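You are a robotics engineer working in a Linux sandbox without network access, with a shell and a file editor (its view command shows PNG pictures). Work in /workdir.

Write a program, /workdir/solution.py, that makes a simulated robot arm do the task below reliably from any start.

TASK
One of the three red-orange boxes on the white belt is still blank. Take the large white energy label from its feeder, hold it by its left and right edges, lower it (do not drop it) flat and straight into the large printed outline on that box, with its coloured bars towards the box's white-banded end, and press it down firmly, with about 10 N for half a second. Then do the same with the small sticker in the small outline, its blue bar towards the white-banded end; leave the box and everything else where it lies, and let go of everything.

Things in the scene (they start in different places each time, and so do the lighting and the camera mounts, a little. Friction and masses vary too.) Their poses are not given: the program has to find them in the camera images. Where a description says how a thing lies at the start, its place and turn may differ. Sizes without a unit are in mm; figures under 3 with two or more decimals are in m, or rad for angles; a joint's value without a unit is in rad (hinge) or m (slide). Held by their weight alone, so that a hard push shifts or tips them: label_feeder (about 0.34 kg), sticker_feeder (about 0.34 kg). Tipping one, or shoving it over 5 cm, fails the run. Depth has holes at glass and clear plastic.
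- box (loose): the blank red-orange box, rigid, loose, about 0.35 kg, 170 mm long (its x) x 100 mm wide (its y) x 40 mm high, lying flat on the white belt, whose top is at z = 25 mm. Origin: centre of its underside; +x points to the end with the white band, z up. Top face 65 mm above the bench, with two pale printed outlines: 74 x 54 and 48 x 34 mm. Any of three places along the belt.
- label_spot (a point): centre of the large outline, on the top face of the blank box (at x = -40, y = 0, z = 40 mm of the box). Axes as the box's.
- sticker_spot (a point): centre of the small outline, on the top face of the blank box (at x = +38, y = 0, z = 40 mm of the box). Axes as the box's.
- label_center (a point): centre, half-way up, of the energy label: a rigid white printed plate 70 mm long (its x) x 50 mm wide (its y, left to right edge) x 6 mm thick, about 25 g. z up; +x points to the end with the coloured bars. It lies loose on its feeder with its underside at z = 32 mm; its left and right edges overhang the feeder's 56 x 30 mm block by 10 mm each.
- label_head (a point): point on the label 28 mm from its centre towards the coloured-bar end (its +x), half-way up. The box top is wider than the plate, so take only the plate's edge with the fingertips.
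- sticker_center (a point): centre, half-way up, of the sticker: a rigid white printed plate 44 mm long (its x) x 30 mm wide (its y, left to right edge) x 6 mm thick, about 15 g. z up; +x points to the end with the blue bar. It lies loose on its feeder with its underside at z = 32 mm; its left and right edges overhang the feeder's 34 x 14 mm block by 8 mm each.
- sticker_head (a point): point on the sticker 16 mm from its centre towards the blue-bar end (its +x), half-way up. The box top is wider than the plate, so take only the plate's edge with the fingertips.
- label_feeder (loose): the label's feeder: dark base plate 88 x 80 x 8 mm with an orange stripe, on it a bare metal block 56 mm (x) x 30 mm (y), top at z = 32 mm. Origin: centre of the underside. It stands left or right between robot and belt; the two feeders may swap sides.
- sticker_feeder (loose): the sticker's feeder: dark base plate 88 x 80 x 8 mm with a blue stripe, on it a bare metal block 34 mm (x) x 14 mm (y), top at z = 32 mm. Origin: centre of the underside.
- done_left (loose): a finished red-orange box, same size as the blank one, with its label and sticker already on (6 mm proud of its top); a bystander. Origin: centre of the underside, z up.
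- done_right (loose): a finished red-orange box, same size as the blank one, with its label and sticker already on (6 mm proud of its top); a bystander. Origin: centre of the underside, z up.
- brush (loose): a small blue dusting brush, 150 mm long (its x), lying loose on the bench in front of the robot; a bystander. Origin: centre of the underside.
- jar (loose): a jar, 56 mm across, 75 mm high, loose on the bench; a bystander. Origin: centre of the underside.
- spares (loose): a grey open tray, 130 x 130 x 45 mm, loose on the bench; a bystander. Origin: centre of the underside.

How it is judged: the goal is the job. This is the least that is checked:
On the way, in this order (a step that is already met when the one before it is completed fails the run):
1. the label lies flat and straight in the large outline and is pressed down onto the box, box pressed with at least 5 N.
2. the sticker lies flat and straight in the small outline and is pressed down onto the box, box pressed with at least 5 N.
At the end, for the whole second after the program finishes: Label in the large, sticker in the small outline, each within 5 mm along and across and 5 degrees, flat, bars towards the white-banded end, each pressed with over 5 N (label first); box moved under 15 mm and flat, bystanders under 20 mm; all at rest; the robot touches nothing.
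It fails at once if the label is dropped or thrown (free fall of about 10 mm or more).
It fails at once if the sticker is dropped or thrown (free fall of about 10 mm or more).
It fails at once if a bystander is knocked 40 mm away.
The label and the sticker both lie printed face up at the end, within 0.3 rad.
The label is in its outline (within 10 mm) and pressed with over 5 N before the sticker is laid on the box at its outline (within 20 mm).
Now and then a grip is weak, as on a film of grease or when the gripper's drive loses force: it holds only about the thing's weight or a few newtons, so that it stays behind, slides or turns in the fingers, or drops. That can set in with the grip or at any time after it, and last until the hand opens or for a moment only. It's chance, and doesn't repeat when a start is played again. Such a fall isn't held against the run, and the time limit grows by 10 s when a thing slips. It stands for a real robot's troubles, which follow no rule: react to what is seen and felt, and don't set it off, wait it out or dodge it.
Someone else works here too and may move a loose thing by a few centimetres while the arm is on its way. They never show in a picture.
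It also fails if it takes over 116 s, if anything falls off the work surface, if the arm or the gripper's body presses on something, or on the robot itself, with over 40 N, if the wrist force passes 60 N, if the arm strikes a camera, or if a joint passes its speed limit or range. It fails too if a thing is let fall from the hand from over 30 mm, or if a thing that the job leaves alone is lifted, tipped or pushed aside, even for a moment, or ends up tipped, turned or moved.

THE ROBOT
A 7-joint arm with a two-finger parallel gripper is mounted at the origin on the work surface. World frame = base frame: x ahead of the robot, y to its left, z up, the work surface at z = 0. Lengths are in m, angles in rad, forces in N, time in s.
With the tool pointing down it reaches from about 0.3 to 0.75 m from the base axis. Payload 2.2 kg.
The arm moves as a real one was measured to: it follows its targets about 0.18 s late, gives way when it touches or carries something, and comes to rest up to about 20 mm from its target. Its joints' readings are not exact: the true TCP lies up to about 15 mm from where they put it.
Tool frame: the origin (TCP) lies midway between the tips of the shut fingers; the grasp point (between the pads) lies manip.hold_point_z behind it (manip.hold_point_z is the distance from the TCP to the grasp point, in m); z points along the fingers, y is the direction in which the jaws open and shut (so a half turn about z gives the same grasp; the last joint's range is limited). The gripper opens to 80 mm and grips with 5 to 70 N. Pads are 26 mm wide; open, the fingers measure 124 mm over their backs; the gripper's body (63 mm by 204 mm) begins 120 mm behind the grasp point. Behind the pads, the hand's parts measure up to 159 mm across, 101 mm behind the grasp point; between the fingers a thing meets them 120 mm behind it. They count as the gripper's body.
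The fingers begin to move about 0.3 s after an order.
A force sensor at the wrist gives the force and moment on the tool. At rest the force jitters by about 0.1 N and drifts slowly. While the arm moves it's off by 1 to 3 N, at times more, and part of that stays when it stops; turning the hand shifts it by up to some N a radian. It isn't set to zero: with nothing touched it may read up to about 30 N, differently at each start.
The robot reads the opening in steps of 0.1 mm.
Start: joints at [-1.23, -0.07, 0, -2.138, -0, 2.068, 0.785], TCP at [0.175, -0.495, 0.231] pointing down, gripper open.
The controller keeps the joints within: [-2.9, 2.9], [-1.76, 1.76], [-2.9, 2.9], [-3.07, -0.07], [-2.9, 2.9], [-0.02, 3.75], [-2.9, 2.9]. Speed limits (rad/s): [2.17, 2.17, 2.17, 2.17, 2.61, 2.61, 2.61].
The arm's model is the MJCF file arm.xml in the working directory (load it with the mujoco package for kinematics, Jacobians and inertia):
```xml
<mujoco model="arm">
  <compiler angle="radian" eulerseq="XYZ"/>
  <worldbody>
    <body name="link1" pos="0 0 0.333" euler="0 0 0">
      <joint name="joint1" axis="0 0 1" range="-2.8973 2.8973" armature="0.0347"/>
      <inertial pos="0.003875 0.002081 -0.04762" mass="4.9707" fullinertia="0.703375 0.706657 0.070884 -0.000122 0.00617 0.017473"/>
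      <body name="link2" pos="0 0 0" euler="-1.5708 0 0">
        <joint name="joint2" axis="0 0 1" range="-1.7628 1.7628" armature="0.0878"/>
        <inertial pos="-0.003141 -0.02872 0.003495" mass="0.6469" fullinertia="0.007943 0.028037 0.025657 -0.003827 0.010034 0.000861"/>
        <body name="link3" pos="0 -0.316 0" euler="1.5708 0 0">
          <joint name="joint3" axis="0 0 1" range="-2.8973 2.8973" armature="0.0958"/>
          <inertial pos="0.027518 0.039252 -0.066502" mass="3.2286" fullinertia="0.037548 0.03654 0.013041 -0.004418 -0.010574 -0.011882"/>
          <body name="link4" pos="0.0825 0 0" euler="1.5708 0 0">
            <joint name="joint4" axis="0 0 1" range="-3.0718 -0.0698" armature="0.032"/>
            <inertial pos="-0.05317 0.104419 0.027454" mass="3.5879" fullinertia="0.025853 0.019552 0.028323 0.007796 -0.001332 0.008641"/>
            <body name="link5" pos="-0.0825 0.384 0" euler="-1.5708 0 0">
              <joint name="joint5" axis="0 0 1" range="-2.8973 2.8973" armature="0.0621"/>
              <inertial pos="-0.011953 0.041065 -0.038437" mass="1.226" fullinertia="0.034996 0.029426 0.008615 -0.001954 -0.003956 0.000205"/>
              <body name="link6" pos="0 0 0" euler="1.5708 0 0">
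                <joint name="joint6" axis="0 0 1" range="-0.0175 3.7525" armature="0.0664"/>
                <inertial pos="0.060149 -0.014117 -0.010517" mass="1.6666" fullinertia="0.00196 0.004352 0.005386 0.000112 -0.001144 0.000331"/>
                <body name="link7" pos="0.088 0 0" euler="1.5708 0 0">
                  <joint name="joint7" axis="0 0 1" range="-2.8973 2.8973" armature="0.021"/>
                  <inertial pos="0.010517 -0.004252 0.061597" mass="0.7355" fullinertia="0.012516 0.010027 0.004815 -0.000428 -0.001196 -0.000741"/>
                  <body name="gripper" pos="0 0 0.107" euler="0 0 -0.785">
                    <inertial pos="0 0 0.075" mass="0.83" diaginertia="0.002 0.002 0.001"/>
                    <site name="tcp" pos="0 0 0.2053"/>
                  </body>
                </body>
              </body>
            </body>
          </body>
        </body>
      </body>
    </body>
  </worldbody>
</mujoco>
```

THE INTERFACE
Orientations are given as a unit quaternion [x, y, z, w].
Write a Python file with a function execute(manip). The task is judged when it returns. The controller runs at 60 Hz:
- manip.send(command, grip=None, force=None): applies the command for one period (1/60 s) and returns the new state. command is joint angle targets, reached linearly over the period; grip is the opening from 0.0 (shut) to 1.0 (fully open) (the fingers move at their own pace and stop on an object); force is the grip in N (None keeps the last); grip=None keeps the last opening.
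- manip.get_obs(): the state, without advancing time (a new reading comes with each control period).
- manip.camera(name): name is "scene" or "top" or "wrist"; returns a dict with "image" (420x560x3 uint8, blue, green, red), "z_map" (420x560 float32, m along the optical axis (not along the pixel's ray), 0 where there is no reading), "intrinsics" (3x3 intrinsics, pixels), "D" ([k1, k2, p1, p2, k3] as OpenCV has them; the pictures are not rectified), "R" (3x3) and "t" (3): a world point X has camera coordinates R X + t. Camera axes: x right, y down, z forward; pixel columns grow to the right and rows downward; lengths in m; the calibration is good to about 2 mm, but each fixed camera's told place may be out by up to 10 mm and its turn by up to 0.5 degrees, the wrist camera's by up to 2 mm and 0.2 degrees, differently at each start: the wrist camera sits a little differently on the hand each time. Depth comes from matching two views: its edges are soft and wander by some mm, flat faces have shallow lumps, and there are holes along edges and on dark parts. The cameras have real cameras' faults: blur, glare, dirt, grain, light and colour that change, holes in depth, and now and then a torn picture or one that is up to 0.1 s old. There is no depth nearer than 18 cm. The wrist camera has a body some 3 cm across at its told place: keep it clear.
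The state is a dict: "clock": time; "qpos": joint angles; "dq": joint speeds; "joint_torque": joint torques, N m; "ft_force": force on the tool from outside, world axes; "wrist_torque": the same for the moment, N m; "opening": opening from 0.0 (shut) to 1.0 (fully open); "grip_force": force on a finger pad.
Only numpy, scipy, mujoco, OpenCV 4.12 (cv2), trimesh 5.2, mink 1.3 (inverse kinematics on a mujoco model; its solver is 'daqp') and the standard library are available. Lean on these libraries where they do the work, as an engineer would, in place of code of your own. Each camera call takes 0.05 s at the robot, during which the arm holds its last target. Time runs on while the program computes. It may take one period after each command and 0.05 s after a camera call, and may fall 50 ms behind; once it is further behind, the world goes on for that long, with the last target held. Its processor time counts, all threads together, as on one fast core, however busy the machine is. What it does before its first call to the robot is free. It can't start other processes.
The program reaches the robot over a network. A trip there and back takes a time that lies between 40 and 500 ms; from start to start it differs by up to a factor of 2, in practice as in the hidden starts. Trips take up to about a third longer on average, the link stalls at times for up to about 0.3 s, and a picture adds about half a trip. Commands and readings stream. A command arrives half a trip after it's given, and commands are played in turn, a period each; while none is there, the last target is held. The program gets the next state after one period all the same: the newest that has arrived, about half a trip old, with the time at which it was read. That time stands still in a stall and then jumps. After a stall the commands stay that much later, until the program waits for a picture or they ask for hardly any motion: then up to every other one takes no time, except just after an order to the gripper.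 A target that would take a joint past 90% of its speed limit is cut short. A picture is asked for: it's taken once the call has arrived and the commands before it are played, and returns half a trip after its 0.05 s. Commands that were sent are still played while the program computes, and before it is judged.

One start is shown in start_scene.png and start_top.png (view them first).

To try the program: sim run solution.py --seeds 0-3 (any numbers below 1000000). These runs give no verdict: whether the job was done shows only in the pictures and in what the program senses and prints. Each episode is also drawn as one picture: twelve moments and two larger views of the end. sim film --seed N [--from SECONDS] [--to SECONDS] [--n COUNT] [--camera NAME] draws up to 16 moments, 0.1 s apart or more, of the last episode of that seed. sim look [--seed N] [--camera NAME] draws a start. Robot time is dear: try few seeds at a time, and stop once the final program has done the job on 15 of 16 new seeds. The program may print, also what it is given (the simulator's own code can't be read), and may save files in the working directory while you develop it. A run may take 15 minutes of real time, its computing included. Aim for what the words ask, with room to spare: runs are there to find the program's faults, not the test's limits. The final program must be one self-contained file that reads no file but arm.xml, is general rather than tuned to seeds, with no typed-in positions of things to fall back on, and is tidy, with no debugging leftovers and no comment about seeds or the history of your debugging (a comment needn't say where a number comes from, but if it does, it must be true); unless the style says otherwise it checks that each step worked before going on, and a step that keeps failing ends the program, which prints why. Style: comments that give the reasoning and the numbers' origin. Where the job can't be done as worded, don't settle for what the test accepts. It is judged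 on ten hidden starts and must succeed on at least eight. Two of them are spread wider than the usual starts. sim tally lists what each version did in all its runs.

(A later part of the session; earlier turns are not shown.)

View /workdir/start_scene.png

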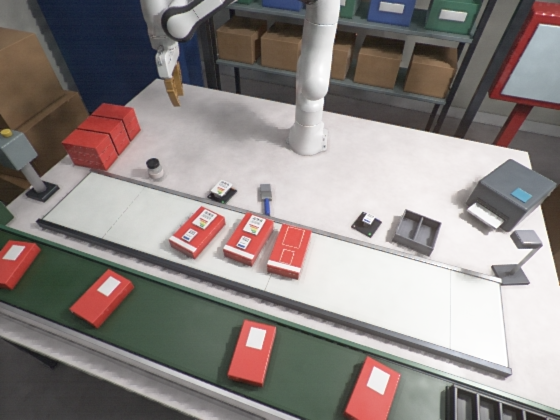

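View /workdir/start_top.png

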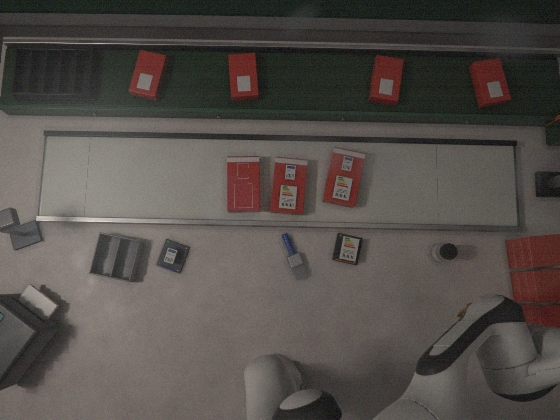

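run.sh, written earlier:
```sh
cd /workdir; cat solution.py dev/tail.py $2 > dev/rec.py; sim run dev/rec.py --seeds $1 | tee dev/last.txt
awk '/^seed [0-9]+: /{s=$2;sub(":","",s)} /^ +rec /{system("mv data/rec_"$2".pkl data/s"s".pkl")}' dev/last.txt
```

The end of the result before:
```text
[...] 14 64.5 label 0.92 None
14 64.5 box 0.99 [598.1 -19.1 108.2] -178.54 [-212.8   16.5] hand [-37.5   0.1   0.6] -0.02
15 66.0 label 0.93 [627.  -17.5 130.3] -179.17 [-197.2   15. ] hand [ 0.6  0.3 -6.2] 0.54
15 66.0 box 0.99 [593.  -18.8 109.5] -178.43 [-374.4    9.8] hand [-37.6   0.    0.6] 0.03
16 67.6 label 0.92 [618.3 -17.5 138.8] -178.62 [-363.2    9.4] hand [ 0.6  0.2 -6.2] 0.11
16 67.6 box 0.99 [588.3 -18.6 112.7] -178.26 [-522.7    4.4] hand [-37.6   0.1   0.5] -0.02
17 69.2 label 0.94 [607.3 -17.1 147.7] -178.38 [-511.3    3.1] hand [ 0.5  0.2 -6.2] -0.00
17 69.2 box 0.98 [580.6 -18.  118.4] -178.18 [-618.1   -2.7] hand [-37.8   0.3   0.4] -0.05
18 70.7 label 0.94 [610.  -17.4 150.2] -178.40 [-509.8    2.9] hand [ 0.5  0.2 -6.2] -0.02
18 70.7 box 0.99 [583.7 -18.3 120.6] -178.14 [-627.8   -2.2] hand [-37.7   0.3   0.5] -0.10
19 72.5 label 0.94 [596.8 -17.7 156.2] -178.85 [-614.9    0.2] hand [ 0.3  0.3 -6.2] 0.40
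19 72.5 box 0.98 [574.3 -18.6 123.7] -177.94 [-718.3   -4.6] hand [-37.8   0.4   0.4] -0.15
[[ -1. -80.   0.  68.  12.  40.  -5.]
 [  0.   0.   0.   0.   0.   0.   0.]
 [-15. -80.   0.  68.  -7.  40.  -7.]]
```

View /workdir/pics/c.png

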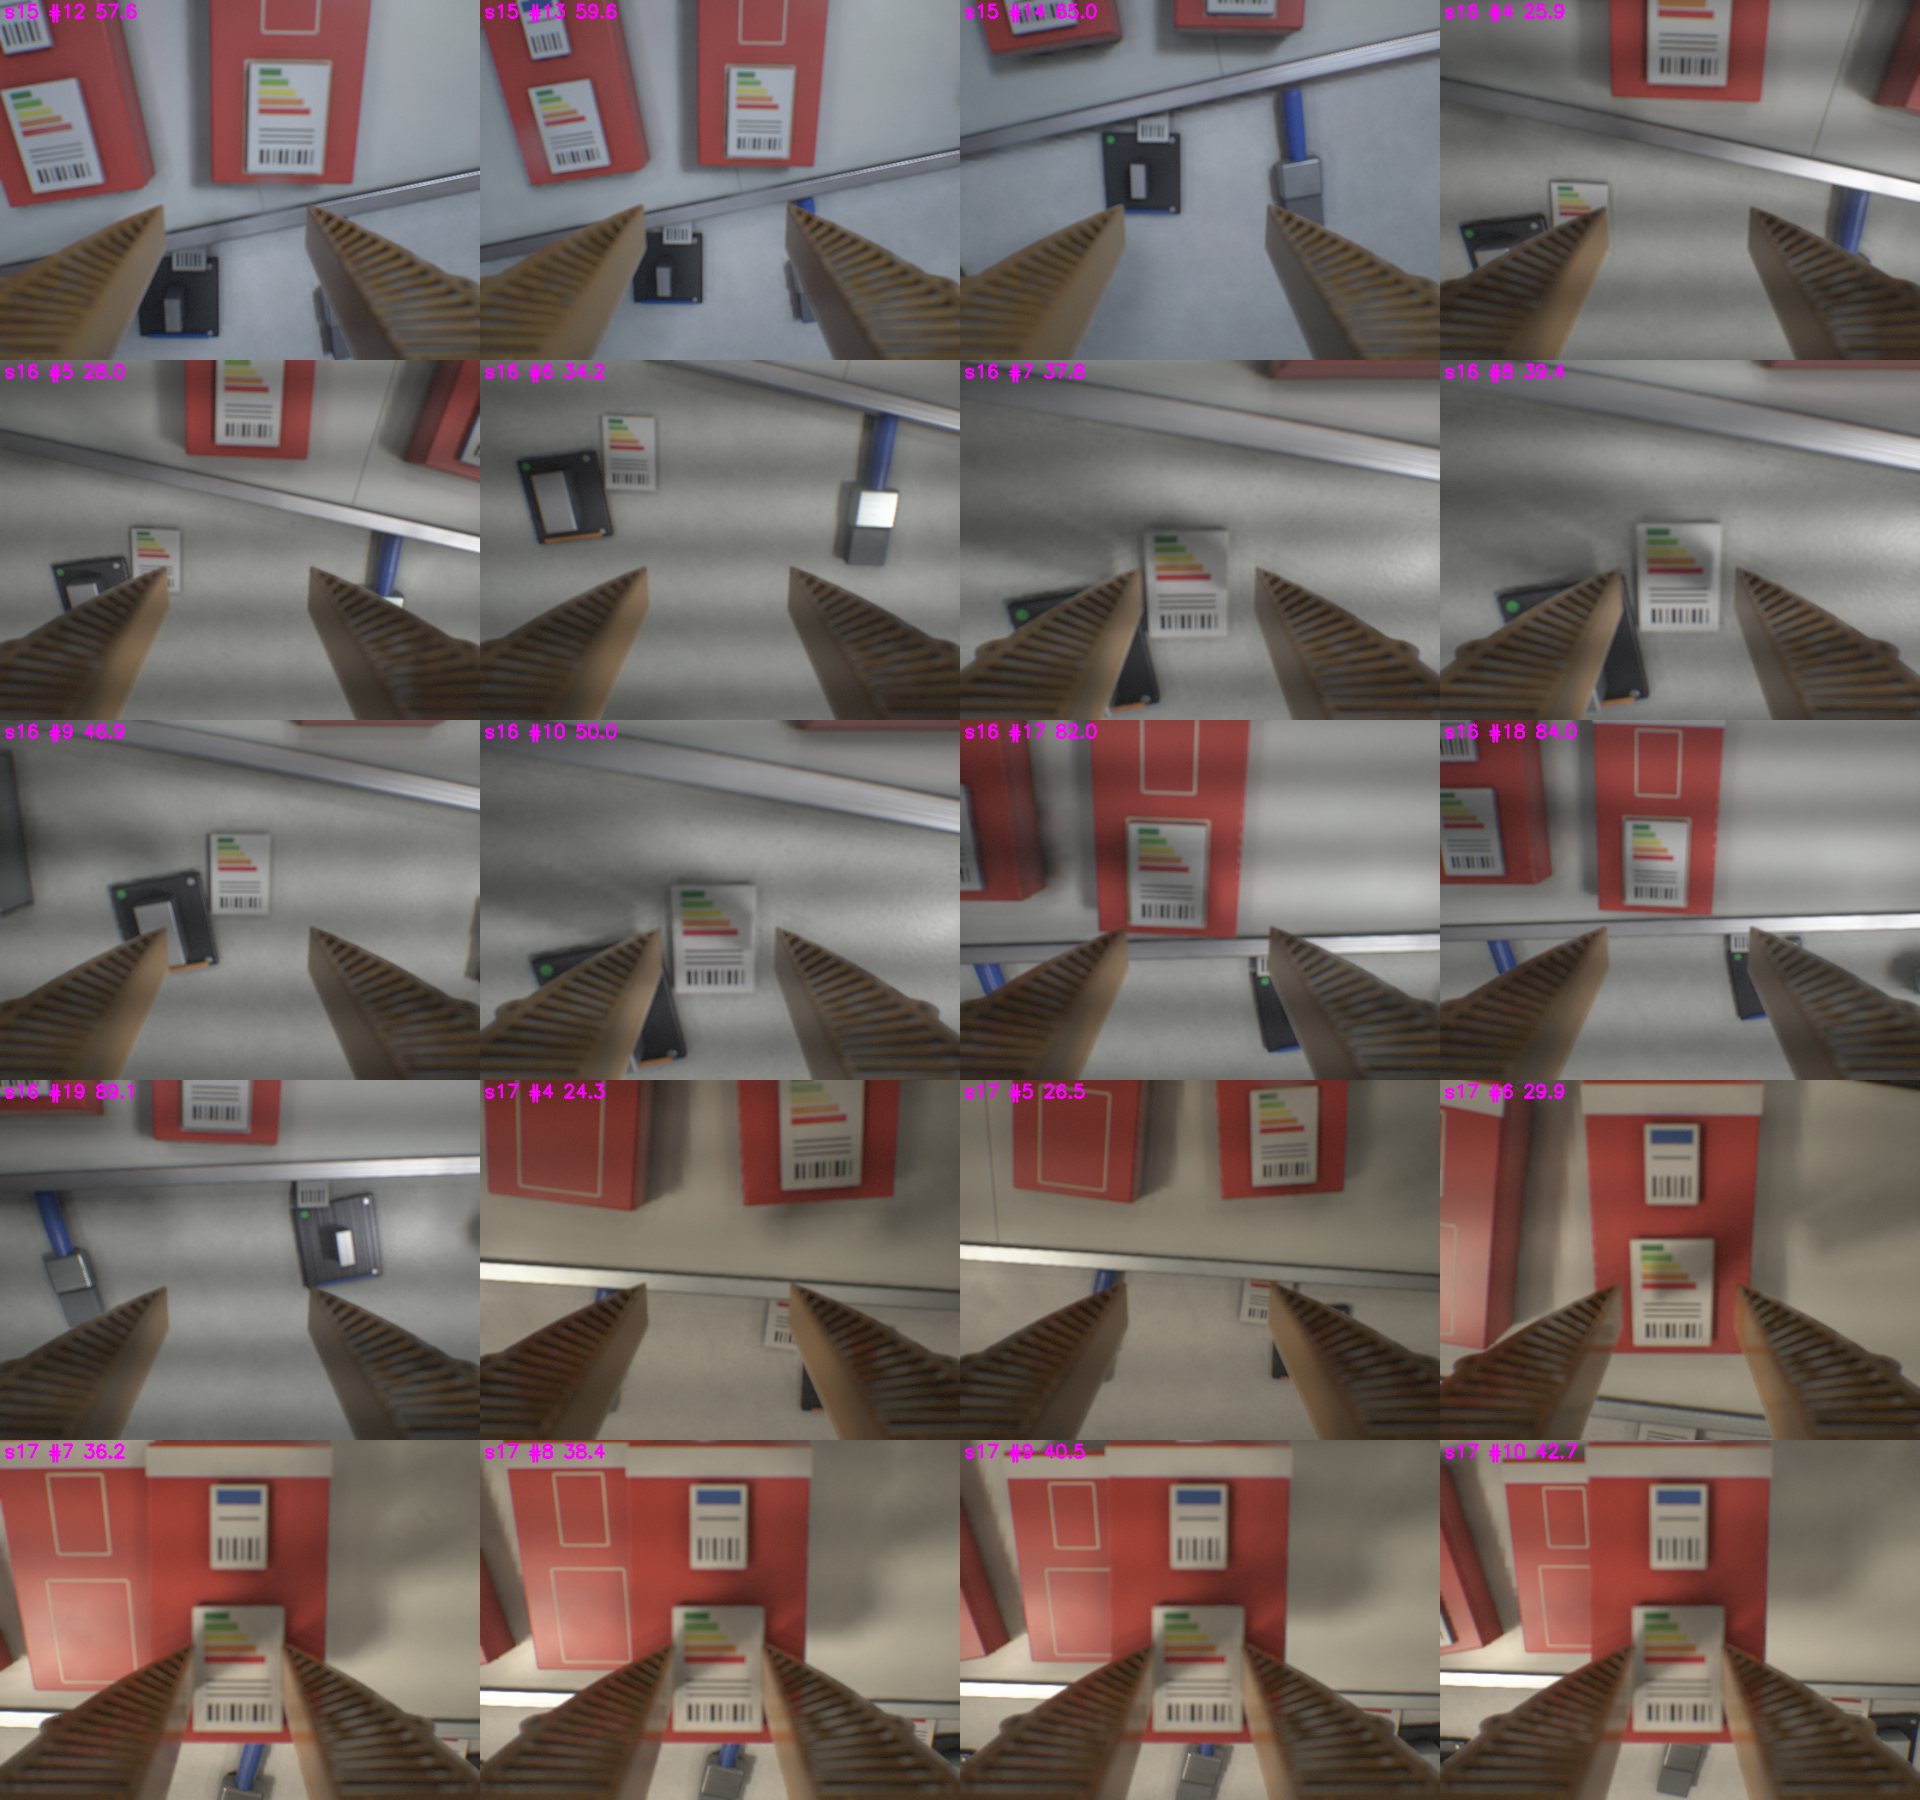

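```bash
cd /workdir; PYTHONPATH=dev python - <<'E'
from ed import *
between("    def see_plate(","    def see_box",'''    def is_loose(self, plate, T, view):
        """The done boxes carry look-alikes, stuck fast. A plate up there counts only if the
        picture proves that it is not that box's own."""
        box = min([self.box, *self.done_boxes], key=lambda box: np.linalg.norm(relative(box, T)[:2, 3]))
        if box is self.box or T[2, 3] < BOX_TOP - 0.007:
            return True
        box = view.find(box_with([LABEL, STICKER]), box, SEARCH_RADIUS, 1.0)
        if box is None:
            return False
        return np.abs(relative(box @ pose(plate.spot, 0, PLATE_THICKNESS), T)[:3, 3] / (0.008, 0.008, 0.004)).max() > 1

    def see_plate(self, plate, guess, radius=SEARCH_RADIUS, turn=np.pi, view=None):
        view = view or self.arm.camera("wrist")
        return view.find(plate, guess, radius, turn, lambda T: self.is_loose(plate, T, view))

''')
rep('''        return np.abs(relative(box @ pose(plate.spot, 0, PLATE_THICKNESS), T)[:3, 3] / (0.008, 0.008, 0.004)).max() > 1
''','''        x, y, z = relative(box @ pose(plate.spot, 0, PLATE_THICKNESS), T)[:3, 3]
        return np.hypot(x, y) > 0.025 or z > PLATE_THICKNESS / 2  # Beside its twin, or on top of it.
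''')
rep("turn=np.pi, use_depth=True, allowed","turn=np.pi, allowed");rep("T = self.track(thing, T, use_depth)","T = self.track(thing, T)")
rep("anywhere = (FEEDER_PLATE_TOP, PLATE_THICKNESS, BOX_TOP + 2 * PLATE_THICKNESS)","anywhere = (0.025, BOX_TOP + 0.01)  # The search copes with 20 mm of error in height.")
rep("(0.18, 0.02, 0.16, anywhere), (0.18, 0.13, 0.16, anywhere)","(0.18, 0.10, 0.15, anywhere), (0.18, 0.0, 0.15, anywhere)")
rep('''    def settle(self):
        """Let a move end. The spring's remaining stretch is friction that was misjudged."""''','''    def settle(self, free=lambda: True):
        """Let a move end. In free air, the springs' remaining stretch is misjudged friction."""''')
rep("self.rebase() * np.abs(self.heading)","self.rebase() * np.abs(self.heading) * free()")
rep("        self.settle()\n        return self.load() > limit","        self.settle(lambda: self.load() < limit / 2)\n        return self.load() > limit / 2  # At rest the reading is surer.")
between("        grasp = T @ pose(z=self.tip_offset","            error = relative(grasp",'''        grasp = T @ pose(z=self.tip_offset - GRIP_DEPTH) @ turn @ pose(y=-self.jaw_centre)
        for _ in range(4):
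            if arm.creep(grasp, 0.02, TOUCH_FORCE):
                arm.relax()
                self.jaw_room = JAW_ROOM / 2  # A fallen plate may lie close beside something.
                raise StepFailed(f"a finger met something beside the {plate.name}")
''')
rep("self.arm.set_gap(plate.size[1] + JAW_ROOM)","self.arm.set_gap(plate.size[1] + self.jaw_room)")
rep("        self.holding = None\n","        self.jaw_room = JAW_ROOM\n        self.holding = None\n")
rep("        self.holding = plate\n","        self.holding, self.jaw_room = plate, JAW_ROOM\n")
E
cat > dev/t7.py <<'E'
import sys;sys.path.insert(0,'.')
from solution import *
import pickle
for sd,idx in(('17',(4,5,6)),('16',(4,5,6,17,18)),('15',(12,13))):
    P=pickle.load(open('data/s%s.pkl'%sd,'rb'))['P']
    class M:
        def get_obs(s):return P[0][2]
    J=Job(M());J.box,*J.done_boxes=survey(View(P[0][1]))[0]
    for i in idx:
        v=View(P[i][1]);h=J.arm.forward(P[i][2]['qpos']);v.hide_fingers(h,P[i][2]['opening']*.08)
        print(sd,i,[None if T is None else (T[:3,3]*1e3).round() for p in(LABEL,STICKER) for z in(.025,.075) for T in[J.see_plate(p,pose(h[0,3]+.05,h[1,3],z),.16,view=v)]])
E
python dev/t7.py; sed -i 's/105<n<120/65<n<80/' dev/inj.py; bash dev/run.sh 18-19 dev/inj.py | grep -v -e ' rec '; sed -i 's/65<n<80/122<n<130/' dev/inj.py; bash dev/run.sh 20-21 dev/inj.py | grep -v -e ' rec '
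```

```text
17 4 [None, None, None, None]
17 5 [None, None, None, None]
17 6 [None, None, None, None]
16 4 [None, None, None, None]
16 5 [None, None, None, None]
16 6 [array([393., 257.,  13.]), array([393., 257.,  13.]), None, None]
16 17 [array([ 550., -167.,   78.]), array([ 550., -167.,   78.]), None, None]
16 18 [array([ 550., -169.,   78.]), array([ 550., -169.,   78.]), None, None]
15 12 [array([569.,  50.,  81.]), array([569.,  50.,  81.]), None, None]
15 13 [array([570.,  48.,  81.]), array([570.,  48.,  81.]), None, None]
seed 18: ran (108.45 s, 8.07 s of it while the program computed)
  peaks (forces smoothed over 0.04 s; joint_speed as a share of its limit): {'wrist_N': 10.02, 'joint_speed': 0.52}
  printed:
    [ 12.5 s] fingertips calibrated: -1.8 mm
    [ 18.5 s] label gripped, 3.9 mm down its edges
    [ 21.8 s] the label slipped out of the fingers; trying again
    [ 31.3 s] label gripped, 3.7 mm down its edges
    [ 40.6 s] label pressed with 9.5 N, fingertips -1.5 mm over the box
    [ 44.5 s] label lies [ 2.4 -0.1  0.1] mm and -0.0 degrees from its place
    [ 51.3 s] label pressed by the fingertips with 9.9 N
    [ 54.2 s] label lies [3.7 0.1 0.1] mm and 0.0 degrees from its place
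    [ 60.2 s] label gripped, 4.0 mm down its edges
    [ 67.6 s] label pressed with 9.8 N, fingertips 1.3 mm over the box
    [ 71.5 s] label lies [ 1.4 -0.6  0.1] mm and -0.0 degrees from its place
    [ 82.4 s] bad grip on the sticker: 29.4 mm, 0.9 N; trying again
    [ 91.3 s] sticker gripped, 3.9 mm down its edges
    [100.2 s] sticker pressed with 9.9 N, fingertips 1.6 mm over the box
    [104.0 s] sticker lies [0.  0.4 0.1] mm and -0.3 degrees from its place
    [106.5 s] label lies [ 1.1 -0.7  0.1] mm and 0.1 degrees from its place
    [106.5 s] done
seed 19: ran (83.13 s, 6.62 s of it while the program computed)
  peaks (forces smoothed over 0.04 s; joint_speed as a share of its limit): {'wrist_N': 10.2, 'joint_speed': 0.44}
  printed:
    [ 11.6 s] fingertips calibrated: +1.6 mm
    [ 17.5 s] label gripped, 3.9 mm down its edges
    [ 20.8 s] the label slipped out of the fingers; trying again
    [ 31.5 s] label gripped, 3.6 mm down its edges
    [ 40.2 s] label pressed with 10.4 N, fingertips 2.2 mm over the box
    [ 44.1 s] label lies [ 0.2 -0.9  0.2] mm and 0.3 degrees from its place
    [ 53.2 s] sticker gripped, 4.0 mm down its edges
    [ 56.6 s] the sticker slipped out of the fingers; trying again
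    [ 66.0 s] sticker gripped, 4.0 mm down its edges
    [ 74.8 s] sticker pressed with 9.9 N, fingertips 1.8 mm over the box
    [ 78.6 s] sticker lies [-0.3 -0.2  0.2] mm and -0.4 degrees from its place
    [ 81.2 s] label lies [-0.2 -0.9  0.2] mm and 0.2 degrees from its place
    [ 81.2 s] done
seed 18 drawn, picture: /workdir/pics/film_53_18.png
seed 19 drawn, picture: /workdir/pics/film_53_19.png
2 run
seed 20: ran (80.74 s, 14.75 s of it while the program computed)
  peaks (forces smoothed over 0.04 s; joint_speed as a share of its limit): {'wrist_N': 9.97, 'joint_speed': 0.41}
  printed:
    [ 12.9 s] fingertips calibrated: -1.1 mm
    [ 19.1 s] label gripped, 3.8 mm down its edges
    [ 22.4 s] the label slipped out of the fingers; trying again
    [ 31.5 s] label gripped, 3.6 mm down its edges
    [ 40.4 s] label pressed with 9.9 N, fingertips 2.2 mm over the box
    [ 44.5 s] label lies [ 0.8 -0.5  0.1] mm and -0.1 degrees from its place
    [ 54.4 s] sticker gripped, 3.6 mm down its edges
    [ 57.4 s] the sticker slipped out of the fingers; trying again
    [ 76.7 s] giving up: the sticker is nowhere to be seen lying face up
seed 21: ran (82.94 s, 15.42 s of it while the program computed)
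  peaks (forces smoothed over 0.04 s; joint_speed as a share of its limit): {'wrist_N': 10.12, 'joint_speed': 0.62}
  printed:
    [ 13.7 s] fingertips calibrated: -0.3 mm
    [ 19.9 s] label gripped, 3.9 mm down its edges
    [ 23.1 s] the label slipped out of the fingers; trying again
    [ 33.6 s] label gripped, 4.0 mm down its edges
    [ 42.2 s] label pressed with 10.2 N, fingertips 1.6 mm over the box
    [ 46.3 s] label lies [ 0.3 -0.4  0.1] mm and -0.2 degrees from its place
    [ 56.9 s] sticker gripped, 3.9 mm down its edges
    [ 59.8 s] the sticker slipped out of the fingers; trying again
    [ 79.1 s] giving up: the sticker is nowhere to be seen lying face up
seed 20 drawn, picture: /workdir/pics/film_55_20.png
seed 21 drawn, picture: /workdir/pics/film_55_21.png
2 run
```

```bash
cd /workdir; python dev/frames.py 20:57:80 21:60:80; python dev/show.py 18 37 53 >/dev/null; cp pics/a.png pics/d.png; python dev/show.py 20 | grep -E ' 0\.(8[7-9]|9.) None';python dev/show.py 21 | grep -E ' 0\.(8[7-9]|9.) None'
```

View /workdir/pics/c.png

View /workdir/pics/d.png

```text
4 25.6 box 0.99 None
4 25.6 box 0.99 None
```

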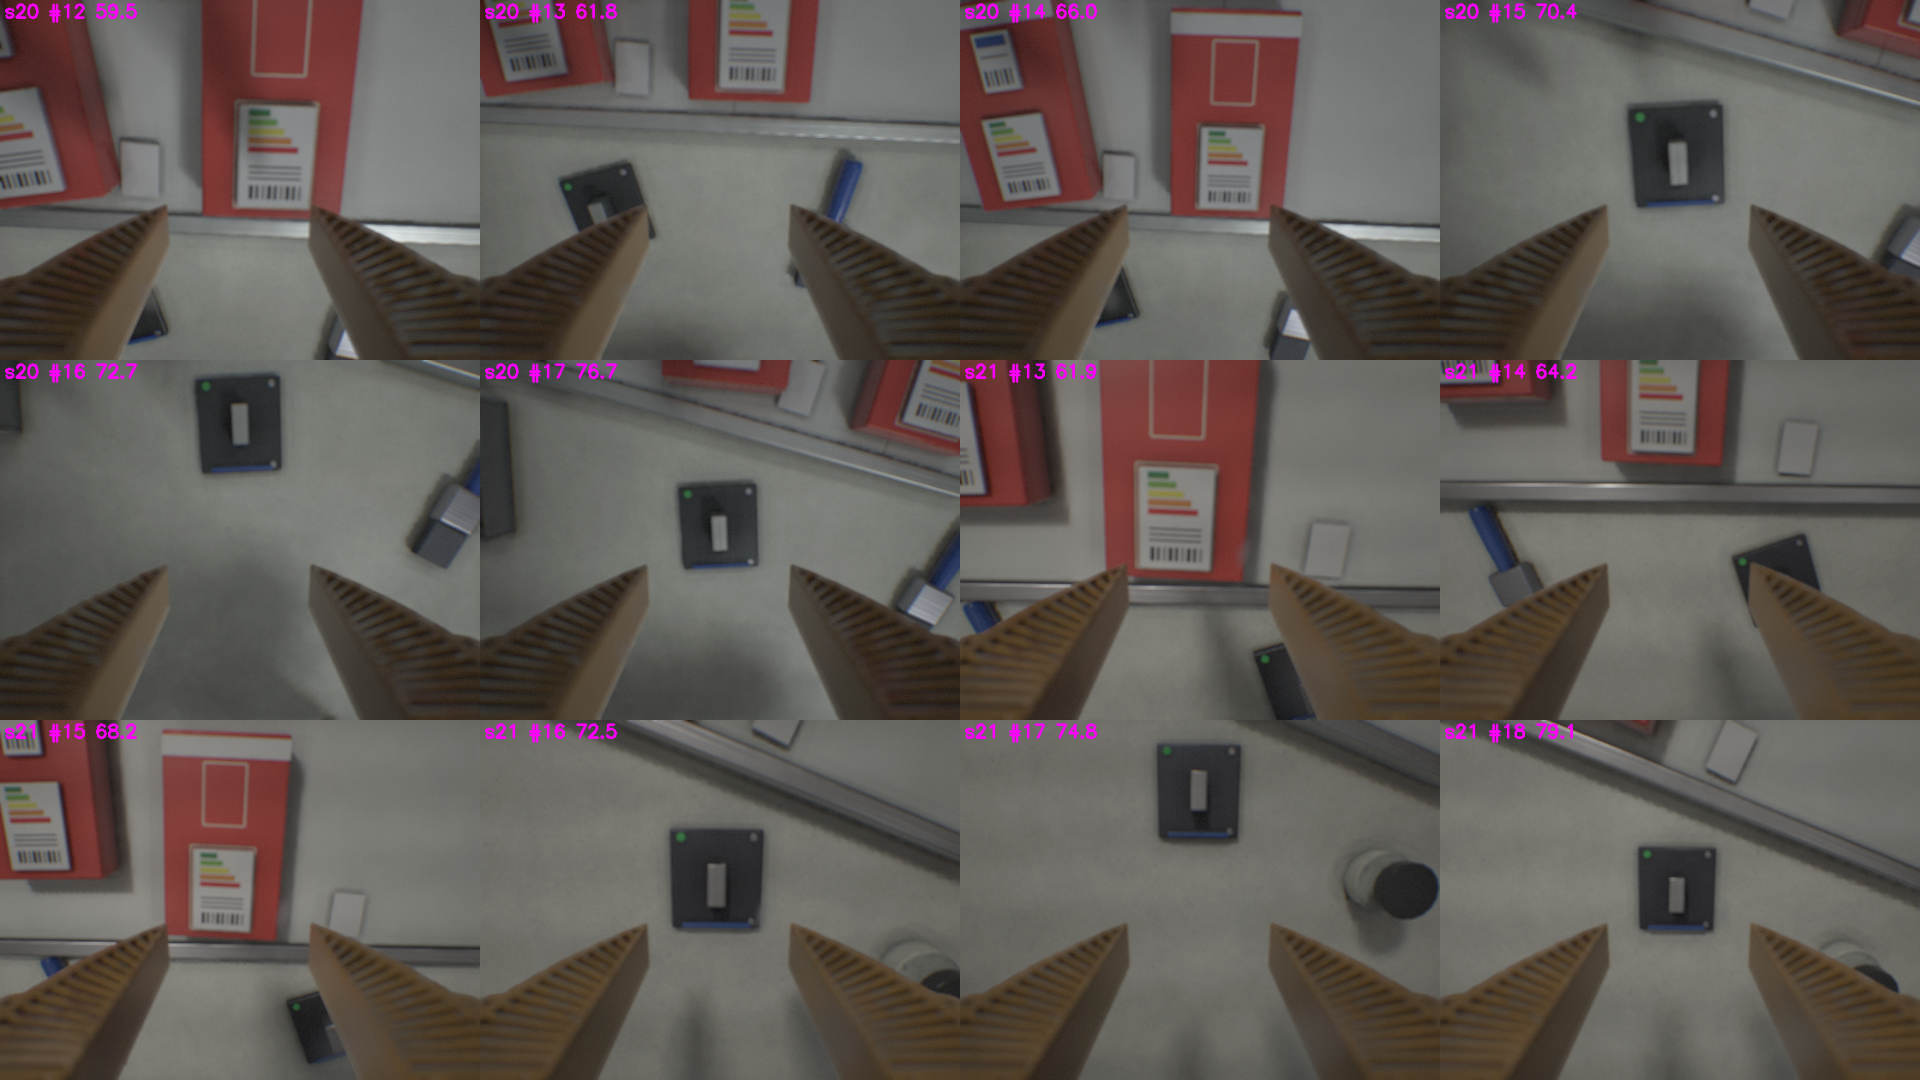

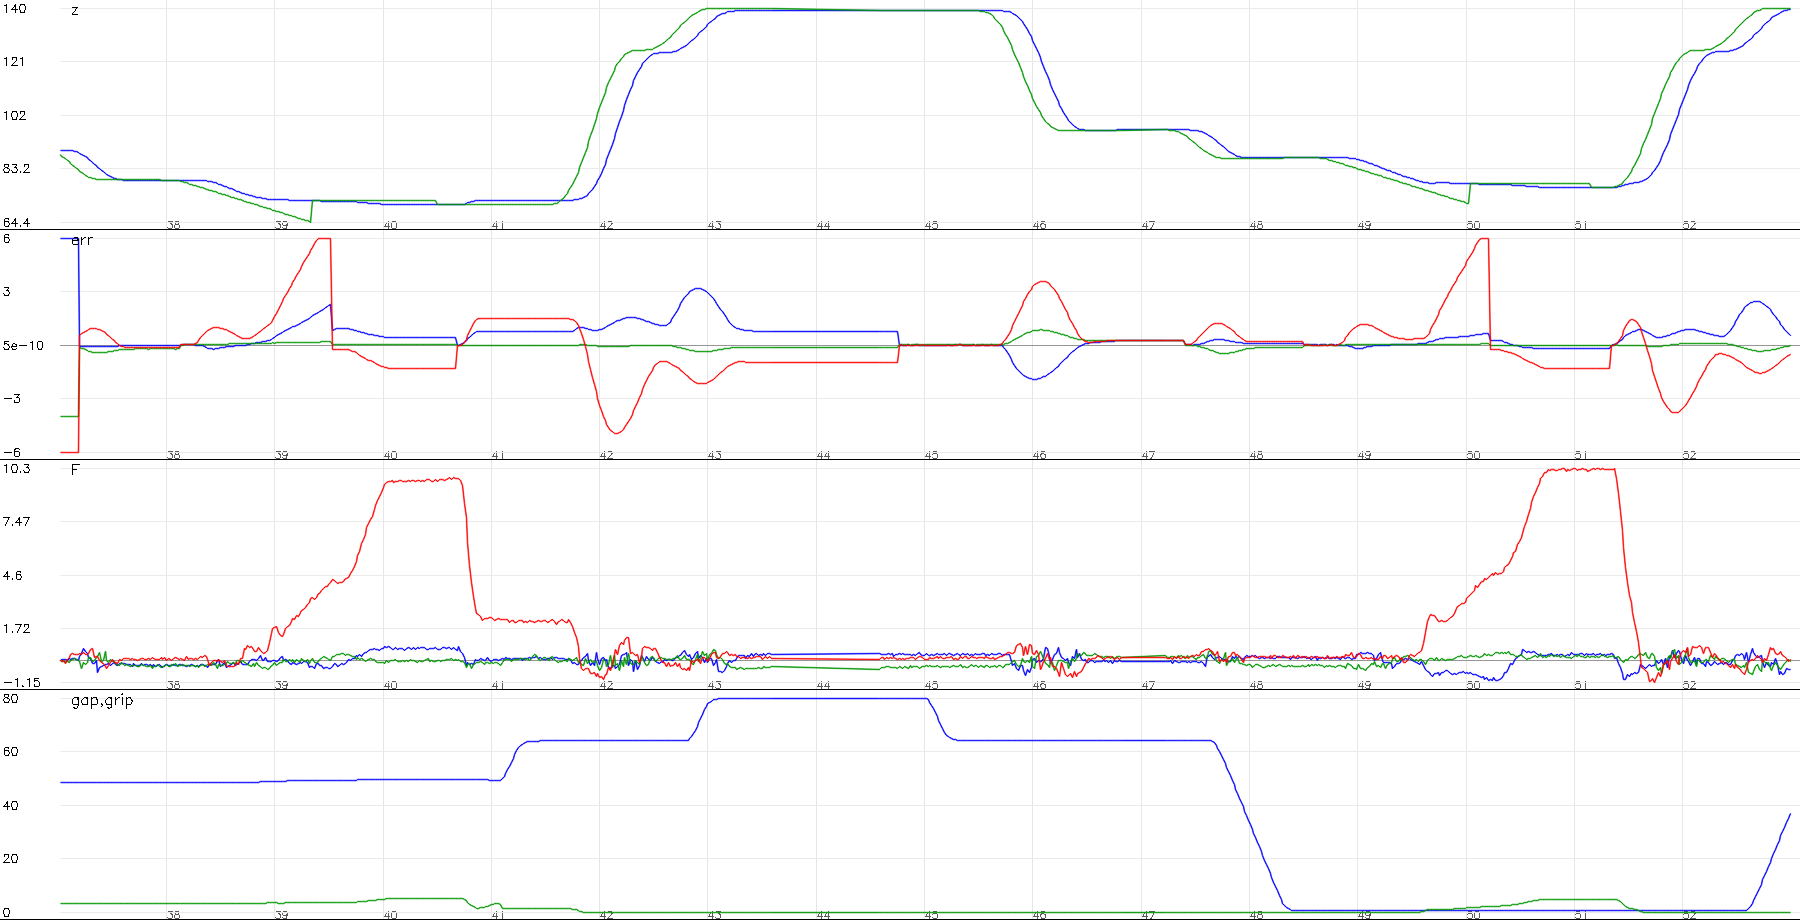

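```bash
cd /workdir; PYTHONPATH=dev python - <<'E'
from ed import *
rep("        self.settle(lambda: self.load() < limit / 2)\n        return self.load() > limit / 2  # At rest the reading is surer.","        return False")
rep('''    def creep(self, T, speed, limit):
        """Move down to T, but stop if the hand meets more than limit. True if it did."""''','''    def creep(self, T, speed):
        """Move down to T, but stop if the hand meets something. True if it did."""''')
rep("if self.load() > limit:","if self.load() > TOUCH_FORCE:")
between("    def press(self):","    def relax(",'''    def press(self):
        """Press down where a creep has ended. Returns the hand's pose under load, and the force.

        The force is ordered as joint torques. Aiming deeper instead would also push sideways,
        since the springs are not equally stiff in all directions.
        """
        elapsed, firm_since, trim, loads = 0.0, 0.0, 0.0, []
        while elapsed - firm_since < PRESS_TIME:
            load = self.load()
            if elapsed > 4 or load > 2.5 * PRESS_FORCE:
                self.relax()
                raise StepFailed(f"the press did not steady at {PRESS_FORCE} N")
            if elapsed > 0.9:  # By now the ramp below shows in the readings. Trim slowly: they lag.
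                trim = np.clip(trim + 1.5 * DT * (PRESS_FORCE - load), -5, 5)
            if abs(load - PRESS_FORCE) > 1.0:
                firm_since, loads = elapsed, []
            loads.append(load)
            elapsed += self.step(push=PRESS_FORCE * min(elapsed / 0.5, 1) + trim)
        pressed = self.hand
        # All joints ease back together. If some stayed stuck, the tips would drag the plate.
        self.heading = -self.heading
        for push in np.linspace(PRESS_FORCE + trim, 0, 15):
            self.step(push=push)
        self.heading = np.zeros(7)
        return pressed, np.mean(loads)

''')
between("    def touch_top(","        offset = relative(T, self.arm.hand)",'''    def shut_over(self, T, turn):
        """Shut the fingers just over the middle of a plate."""
        self.arm.gap_order = 0.0
        self.arm.move(T @ pose(z=0.007) @ turn)  # The camera's heights are good to about 3 mm.
        self.arm.set_gap(0.0)

    def calibrate_tips(self, plate, T, turn):
        self.shut_over(T, turn)
        # The arm gives about 2 mm per newton, so aim well below the surface.
        if not self.arm.creep(T @ pose(z=-0.018) @ turn, TOUCH_SPEED):
            raise StepFailed(f"the fingertips did not meet the {plate.name}")
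''')
rep('''            if arm.creep(grasp, 0.02, TOUCH_FORCE):
                arm.relax()
''','''            arm.creep(grasp, 0.02)
            arm.settle(arm.unloaded)
            if not arm.unloaded():
''')
rep('''    def press(self):''','''    def unloaded(self):
        return self.load() < TOUCH_FORCE / 2  # At rest the reading is surer than in motion.

    def press(self):''')
between("        # The arm gives about 2 mm per newton, so aim well below the surface.\n        if not arm.creep(goal","        self.check_grip()\n        hand, force",'''        arm.creep(goal @ pose(z=0.001), TOUCH_SPEED)  # 1 mm past: more than the height's error.
''')
rep('''        self.touch_top(plate, self.hover_over(plate, T, turn), turn)
''','''        T = self.hover_over(plate, T, turn)
        self.shut_over(T, turn)
        self.arm.creep(T @ pose(z=self.tip_offset - 0.001) @ turn, TOUCH_SPEED)
''')
rep("@ arm.hand, 0.02, TOUCH_FORCE)","@ arm.hand, 0.02)")
rep("HOVER = ","TOUCH_SPEED = 0.012     # Runs on by only 3 mm, or 2 N, during a usual round trip of 0.25 s.\nHOVER = ")
E
cat > dev/inj2.py <<'E'
_lay=Job.lay
Job.lay=lambda s,p,g:_lay(s,p,g) and False
CUT=113
E
bash dev/run.sh 8 dev/inj2.py| grep -v -e ' rec '; sed -n '/^class Job/,$p' solution.py
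```

```text
seed 8: ran (106.81 s, 8.03 s of it while the program computed)
  peaks (forces smoothed over 0.04 s; joint_speed as a share of its limit): {'wrist_N': 10.05, 'joint_speed': 0.62}
  printed:
    [ 13.1 s] fingertips calibrated: -0.3 mm
    [ 19.0 s] label gripped, 4.0 mm down its edges
    [ 20.0 s] the label slipped out of the fingers; trying again
    [ 28.2 s] label gripped, 4.0 mm down its edges
    [ 37.0 s] label pressed with 9.8 N, fingertips 1.3 mm over the box
    [ 41.0 s] label lies [ 0.1 -0.5  0.1] mm and -0.0 degrees from its place
    [ 47.6 s] label pressed by the fingertips with 9.5 N
    [ 50.5 s] label lies [ 0.4 -0.4  0.2] mm and 0.0 degrees from its place
    [ 61.4 s] bad grip on the sticker: 29.6 mm, 0.6 N; trying again
    [ 71.2 s] bad grip on the sticker: 28.8 mm, 2.5 N; trying again
    [ 80.1 s] sticker gripped, 4.0 mm down its edges
    [ 89.0 s] sticker pressed with 10.0 N, fingertips 1.4 mm over the box
    [ 92.9 s] sticker lies [ 0.2 -0.2  0.2] mm and -1.0 degrees from its place
    [ 99.4 s] sticker pressed by the fingertips with 9.5 N
    [102.3 s] sticker lies [0.5 0.1 0.1] mm and -1.4 degrees from its place
    [104.8 s] label lies [ 0.1 -0.5  0.1] mm and 0.1 degrees from its place
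    [104.8 s] done
seed 8 drawn, picture: /workdir/pics/film_56_8.png
1 run
class Job:
    def __init__(self, manip):
        self.arm = Arm(manip)
        self.arm.on_step = self.watch_grip
        self.box = None          # Latest pose of the blank box.
        self.box_seen = False    # Whether that pose comes from the wrist camera.
        self.done_boxes = []
        self.leads = {}          # For each plate, the places to look for it, likeliest first.
        self.placed = []
        self.tip_offset = None   # TCP height over a face, as the camera has it, when the tips touch it.
        self.jaw_centre = 0.0    # Tool y at which the camera has the middle of the jaws.
        self.jaw_room = JAW_ROOM
        self.holding = None
        self.lost_at = None

    def say(self, text):
        print(f"[{self.arm.clock:5.1f} s] {text}")

    def watch_grip(self):
        """Note where the hand was if the fingers close on nothing."""
        if self.holding and self.lost_at is None and self.arm.gap < self.holding.size[1] - GAP_TOLERANCE:
            self.lost_at = self.arm.hand

    def check_grip(self):
        if self.lost_at is not None:
            raise StepFailed(f"the {self.holding.name} slipped out of the fingers")

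    def rise(self):
        here = self.arm.forward(self.arm.q)
        climb = TRAVEL_HEIGHT - here[2, 3]
        if climb > 0.01:
            self.arm.move(here @ pose(z=-climb), settle=False)

    def travel(self, T, height=TRAVEL_HEIGHT):
        """Go up, then across to above T."""
        self.rise()
        self.check_grip()
        self.arm.move(pose(z=height - T[2, 3]) @ T)
        self.check_grip()

    def grasp_turn(self, *things):
        """The hand's turn on a thing: camera towards its +x, unless joint 7 forbids that."""
        return min((POINT_DOWN, pose(yaw=np.pi) @ POINT_DOWN),
                   key=lambda turn: max(2.6, *(abs(Arm.last_joint(T @ turn)) for T in things)))

    def look_around(self):
        for _ in range(4):
            boxes, labels, stickers = survey(self.arm.camera("top"))
            if len(boxes) == 3 and labels:
                self.box, *self.done_boxes = boxes
                self.leads = {LABEL.name: labels, STICKER.name: stickers}
                return
        raise GiveUp("the top camera does not show three boxes and two feeders")

    def is_loose(self, plate, T, view):
        """The done boxes carry look-alikes, stuck fast. A plate up there counts only if the
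        picture proves that it is not that box's own."""
        box = min([self.box, *self.done_boxes], key=lambda box: np.linalg.norm(relative(box, T)[:2, 3]))
        if box is self.box or T[2, 3] < BOX_TOP - 0.007:
            return True
        box = view.find(box_with([LABEL, STICKER]), box, SEARCH_RADIUS, 1.0)
        if box is None:
            return False
        x, y, z = relative(box @ pose(plate.spot, 0, PLATE_THICKNESS), T)[:3, 3]
        return np.hypot(x, y) > 0.025 or z > PLATE_THICKNESS / 2  # Beside its twin, or on top of it.

    def see_plate(self, plate, guess, radius=SEARCH_RADIUS, turn=np.pi, view=None):
        view = view or self.arm.camera("wrist")
        return view.find(plate, guess, radius, turn, lambda T: self.is_loose(plate, T, view))

    def see_box(self, view):
        """Update the box's pose, searching around if it isn't where it was. True if it was seen."""
        T = view.track(BOX, self.box) if self.box_seen else None
        if T is None:
            # With its outlines covered, the box looks much the same turned end for end. So its
            # direction is settled at first sight, while it is bare.
            T = view.find(box_with(self.placed), self.box, SEARCH_RADIUS, 1.0 if self.box_seen else np.pi)
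        if T is not None:
            self.box, self.box_seen = T, True
        return T is not None

    def locate(self, plate):
        """Visit the leads until the wrist camera shows the plate."""
        for lead in self.leads[plate.name]:
            # First from close by; then from higher up, and at any level that it may have fallen to.
            # Standing back brings into view what the fingers would hide.
            near = max(TRAVEL_HEIGHT, lead[2, 3] + 0.06)
            anywhere = (0.025, BOX_TOP + 0.01)  # The search copes with 20 mm of error in height.
            for height, back, radius, levels in ((near, 0.02, SEARCH_RADIUS, [lead[2, 3]]),
                                                 (0.18, 0.10, 0.15, anywhere), (0.18, 0.0, 0.15, anywhere)):
                stand = lead @ self.grasp_turn(lead) @ pose(-back)
                distance = np.hypot(*stand[:2, 3])
                stand[:2, 3] *= np.clip(distance, *REACH) / distance
                self.travel(stand, height)
                view = self.arm.camera("wrist")
                for z in levels:
                    T = self.see_plate(plate, pose(*lead[:2, 3], z), radius, view=view)
                    if T is not None:
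                        self.leads[plate.name] = [T]
                        return T
        raise GiveUp(f"the {plate.name} is nowhere to be seen lying face up")

    def hover_over(self, plate, T, turn):
        """Centre the open hand just over the plate. The plate may be moved meanwhile."""
        self.arm.set_gap(plate.size[1] + self.jaw_room)
        for _ in range(4):
            self.arm.move(T @ pose(z=HOVER) @ turn)
            seen = self.see_plate(plate, T, turn=0.7)
            if seen is None:  # One bad picture proves nothing.
                seen = self.see_plate(plate, T)
            if seen is None:
                break
            T = seen
            self.leads[plate.name] = [T]
            error = relative(T @ turn, self.arm.hand)
            if np.hypot(*error[:2, 3]) < 0.004 and abs(yaw_of(error)) < 0.05:  # The descent mends this much.
                return T
        raise StepFailed(f"could not line up over the {plate.name}")

    def shut_over(self, T, turn):
        """Shut the fingers just over the middle of a plate."""
        self.arm.gap_order = 0.0
        self.arm.move(T @ pose(z=0.007) @ turn)  # The camera's heights are good to about 3 mm.
        self.arm.set_gap(0.0)

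    def calibrate_tips(self, plate, T, turn):
        self.shut_over(T, turn)
        # The arm gives about 2 mm per newton, so aim well below the surface.
        if not self.arm.creep(T @ pose(z=-0.018) @ turn, TOUCH_SPEED):
            raise StepFailed(f"the fingertips did not meet the {plate.name}")
        offset = relative(T, self.arm.hand)[2, 3]
        self.arm.relax()
        self.arm.move(T @ pose(z=0.008) @ turn)
        if abs(offset) > 0.006:
            raise StepFailed(f"touch and camera disagree by {offset / MM:.1f} mm")
        self.tip_offset = offset
        self.say(f"fingertips calibrated: {offset / MM:+.1f} mm")

    def pick(self, plate, T):
        """Grip the plate by its left and right edges. Returns its pose in the hand."""
        arm, width = self.arm, plate.size[1]
        turn = self.grasp_turn(T, self.box)
        T = self.hover_over(plate, T, turn)
        if self.tip_offset is None:
            self.calibrate_tips(plate, T, turn)
            T = self.hover_over(plate, T, turn)
        grasp = T @ pose(z=self.tip_offset - GRIP_DEPTH) @ turn @ pose(y=-self.jaw_centre)
        for _ in range(4):
            arm.creep(grasp, 0.02)
            arm.settle(arm.unloaded)
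            if not arm.unloaded():
                self.jaw_room = JAW_ROOM / 2  # A fallen plate may lie close beside something.
                raise StepFailed(f"a finger met something beside the {plate.name}")
            error = relative(grasp, arm.hand)[:3, 3]
            if np.all(np.abs(error) < (0.002, 0.0015, 0.0005)):
                break
        else:
            raise StepFailed(f"the hand stopped {np.round(error / MM, 1)} mm off the grasp")
        arm.set_gap(0.0)
        if abs(arm.gap - width) > GAP_TOLERANCE or arm.state["grip_force"] < GRIP_FORCE / 3:
            problem = f"bad grip on the {plate.name}: {arm.gap / MM:.1f} mm, {arm.state['grip_force']:.1f} N"
            self.release(plate)
            raise StepFailed(problem)
        self.holding, self.jaw_room = plate, JAW_ROOM
        # The jaws have centred the plate and turned it straight.
        x, _, z = relative(arm.hand, T)[:3, 3]
        self.say(f"{plate.name} gripped, {(self.tip_offset - z) / MM:.1f} mm down its edges")
        return pose(x, self.jaw_centre, z) @ turn.T

    def align(self, plate, held):
        """Carry the plate to just over its outline. Returns the hand's pose for laying it down.

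        Plate and box are measured in one picture, so the camera's mount error cancels.
        """
        def goal():
            return self.box @ pose(plate.spot, 0, PLATE_THICKNESS) @ np.linalg.inv(held)

        def look():
            view = self.arm.camera("wrist")
            self.check_grip()
            seen = view.track(plate, self.arm.hand @ held, use_depth=False)  # Too near for depth.
            if seen is not None:
                # The plate can only slide along the jaws. Where it shows across them is the camera's
                # mount error, which is read off the label: the sticker lies too deep in shadow.
                held[0, 3], across = relative(self.arm.hand, seen)[:2, 3]
                if plate is LABEL and abs(across) < 0.004:
                    held[1, 3] = self.jaw_centre = across
            view.hide_plate(plate, self.arm.hand @ held)
            return view

        for attempt in range(4):
            # From over one end, the camera sees the rest of the box past the fingers and the plate.
            turn = pose(-plate.spot) @ relative(self.box, goal())
            self.travel(self.box @ turn @ pose(-0.035), TRAVEL_HEIGHT + 0.025 * attempt)
            if not self.see_box(look()):
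                continue
            # From just over the outline too little shows for a search. It is enough to take out
            # the last mm, and to notice that the box has been moved.
            for _ in range(3):
                self.arm.move(goal() @ pose(z=-HOVER))
                box = look().track(BOX, self.box)
                if box is None or np.linalg.norm(relative(self.box, box)[:3, 3]) > 0.006:
                    break
                self.box = box
                error = relative(goal() @ pose(z=-HOVER), self.arm.hand)
                if np.linalg.norm(error[:3, 3]) < 0.004 and abs(yaw_of(error)) < 0.03:
                    return goal()
        raise StepFailed("could not line up over the box")

    def lay(self, plate, goal):
        """Lower the plate until it touches, press it, let go. True if the plate took the press."""
        arm = self.arm
        self.leads[plate.name] = [self.box @ pose(plate.spot, 0, PLATE_THICKNESS)]
        arm.move(goal @ pose(z=-0.005))
        self.check_grip()
        arm.creep(goal @ pose(z=0.001), TOUCH_SPEED)  # 1 mm past: more than the height's error.
        self.check_grip()
        hand, force = arm.press()
        # In a weak grip the plate slides up until the tips stand on the box and take the force.
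        clearance = relative(self.box, hand)[2, 3] - self.tip_offset
        self.say(f"{plate.name} pressed with {force:.1f} N, fingertips {clearance / MM:.1f} mm over the box")
        pressed = self.lost_at is None and 0.0006 < clearance < PLATE_THICKNESS
        self.release(plate)
        return pressed

    def release(self, plate):
        self.holding = self.lost_at = None
        # Empty fingers may be resting on top of the plate and would drag it: they open after rising.
        if self.arm.gap > plate.size[1] / 2:
            self.arm.set_gap(min(max(plate.size[1], self.arm.gap) + JAW_ROOM, FULL_OPENING))

    def press_with_tips(self, plate, T):
        turn = self.grasp_turn(T)
        T = self.hover_over(plate, T, turn)
        self.shut_over(T, turn)
        self.arm.creep(T @ pose(z=self.tip_offset - 0.001) @ turn, TOUCH_SPEED)
        _, force = self.arm.press()
        self.say(f"{plate.name} pressed by the fingertips with {force:.1f} N")

    def inspect(self, plate):
        """Find the plate. Returns its pose and whether it lies flat and straight in its outline."""
        self.rise()
        self.arm.gap_order = FULL_OPENING
        T = self.locate(plate)
        if np.linalg.norm(relative(self.box @ pose(plate.spot), T)[:3, 3]) > SEARCH_RADIUS:
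            return T, False
        for _ in range(3):
            view = self.arm.camera("wrist")
            seen = self.see_plate(plate, T, turn=0.2, view=view)
            if seen is None:
                continue
            view.hide_plate(plate, seen)
            if self.see_box(view):
                error = relative(self.box @ pose(plate.spot, 0, PLATE_THICKNESS), seen)
                self.say(f"{plate.name} lies {np.round(error[:3, 3] / MM, 1)} mm and "
                         f"{np.degrees(yaw_of(error)):.1f} degrees from its place")
                return seen, np.abs(error[:3, 3]).max() < ACCEPT_SHIFT and abs(yaw_of(error)) < ACCEPT_TURN
        return T, False  # The box does not show beside it, so it has to be laid afresh.

    def recover(self):
        """Empty the hand after a failed step, and note where to look for the plate."""
        plate, arm = self.holding, self.arm
        if plate is None:
            return
        arm.wait(0.3)
        arm.relax()
        if self.lost_at is None:  # Still held: set it down on whatever is below, never drop it.
            arm.creep(pose(z=-arm.hand[2, 3] - 0.01) @ arm.hand, 0.02)
            arm.relax()
        hand = arm.hand if self.lost_at is None else self.lost_at
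        self.leads[plate.name].insert(0, pose(*hand[:2, 3], FEEDER_PLATE_TOP, yaw_of(hand)))
        self.release(plate)

    def apply(self, plate, pressed=False):
        """Look, do the next thing that the plate needs, and repeat until it is in place and pressed."""
        for _ in range(7):
            try:
                T, in_place = self.inspect(plate)
                if in_place and pressed:
                    return
                if self.arm.clock > LAST_START:
                    raise GiveUp(f"no time is left for another try with the {plate.name}")
                if in_place:
                    self.press_with_tips(plate, T)
                    pressed = True
                else:
                    pressed = False
                    pressed = self.lay(plate, self.align(plate, self.pick(plate, T)))
            except StepFailed as failure:
                self.say(f"{failure}; trying again")
                self.recover()
        raise GiveUp(f"the {plate.name} is still not in place and pressed after several tries")

    def run(self):
        self.look_around()
        for plate in (LABEL, STICKER):
            self.apply(plate)
            self.placed.append(plate)
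        self.apply(LABEL, pressed=True)  # It may have been moved while the sticker was fetched.
        self.say("done")


def execute(manip):
    job = Job(manip)
    try:
        job.run()
    except (GiveUp, StepFailed) as failure:
        job.say(f"giving up: {failure}")
        job.rise()
    job.arm.wait(0.3)
```

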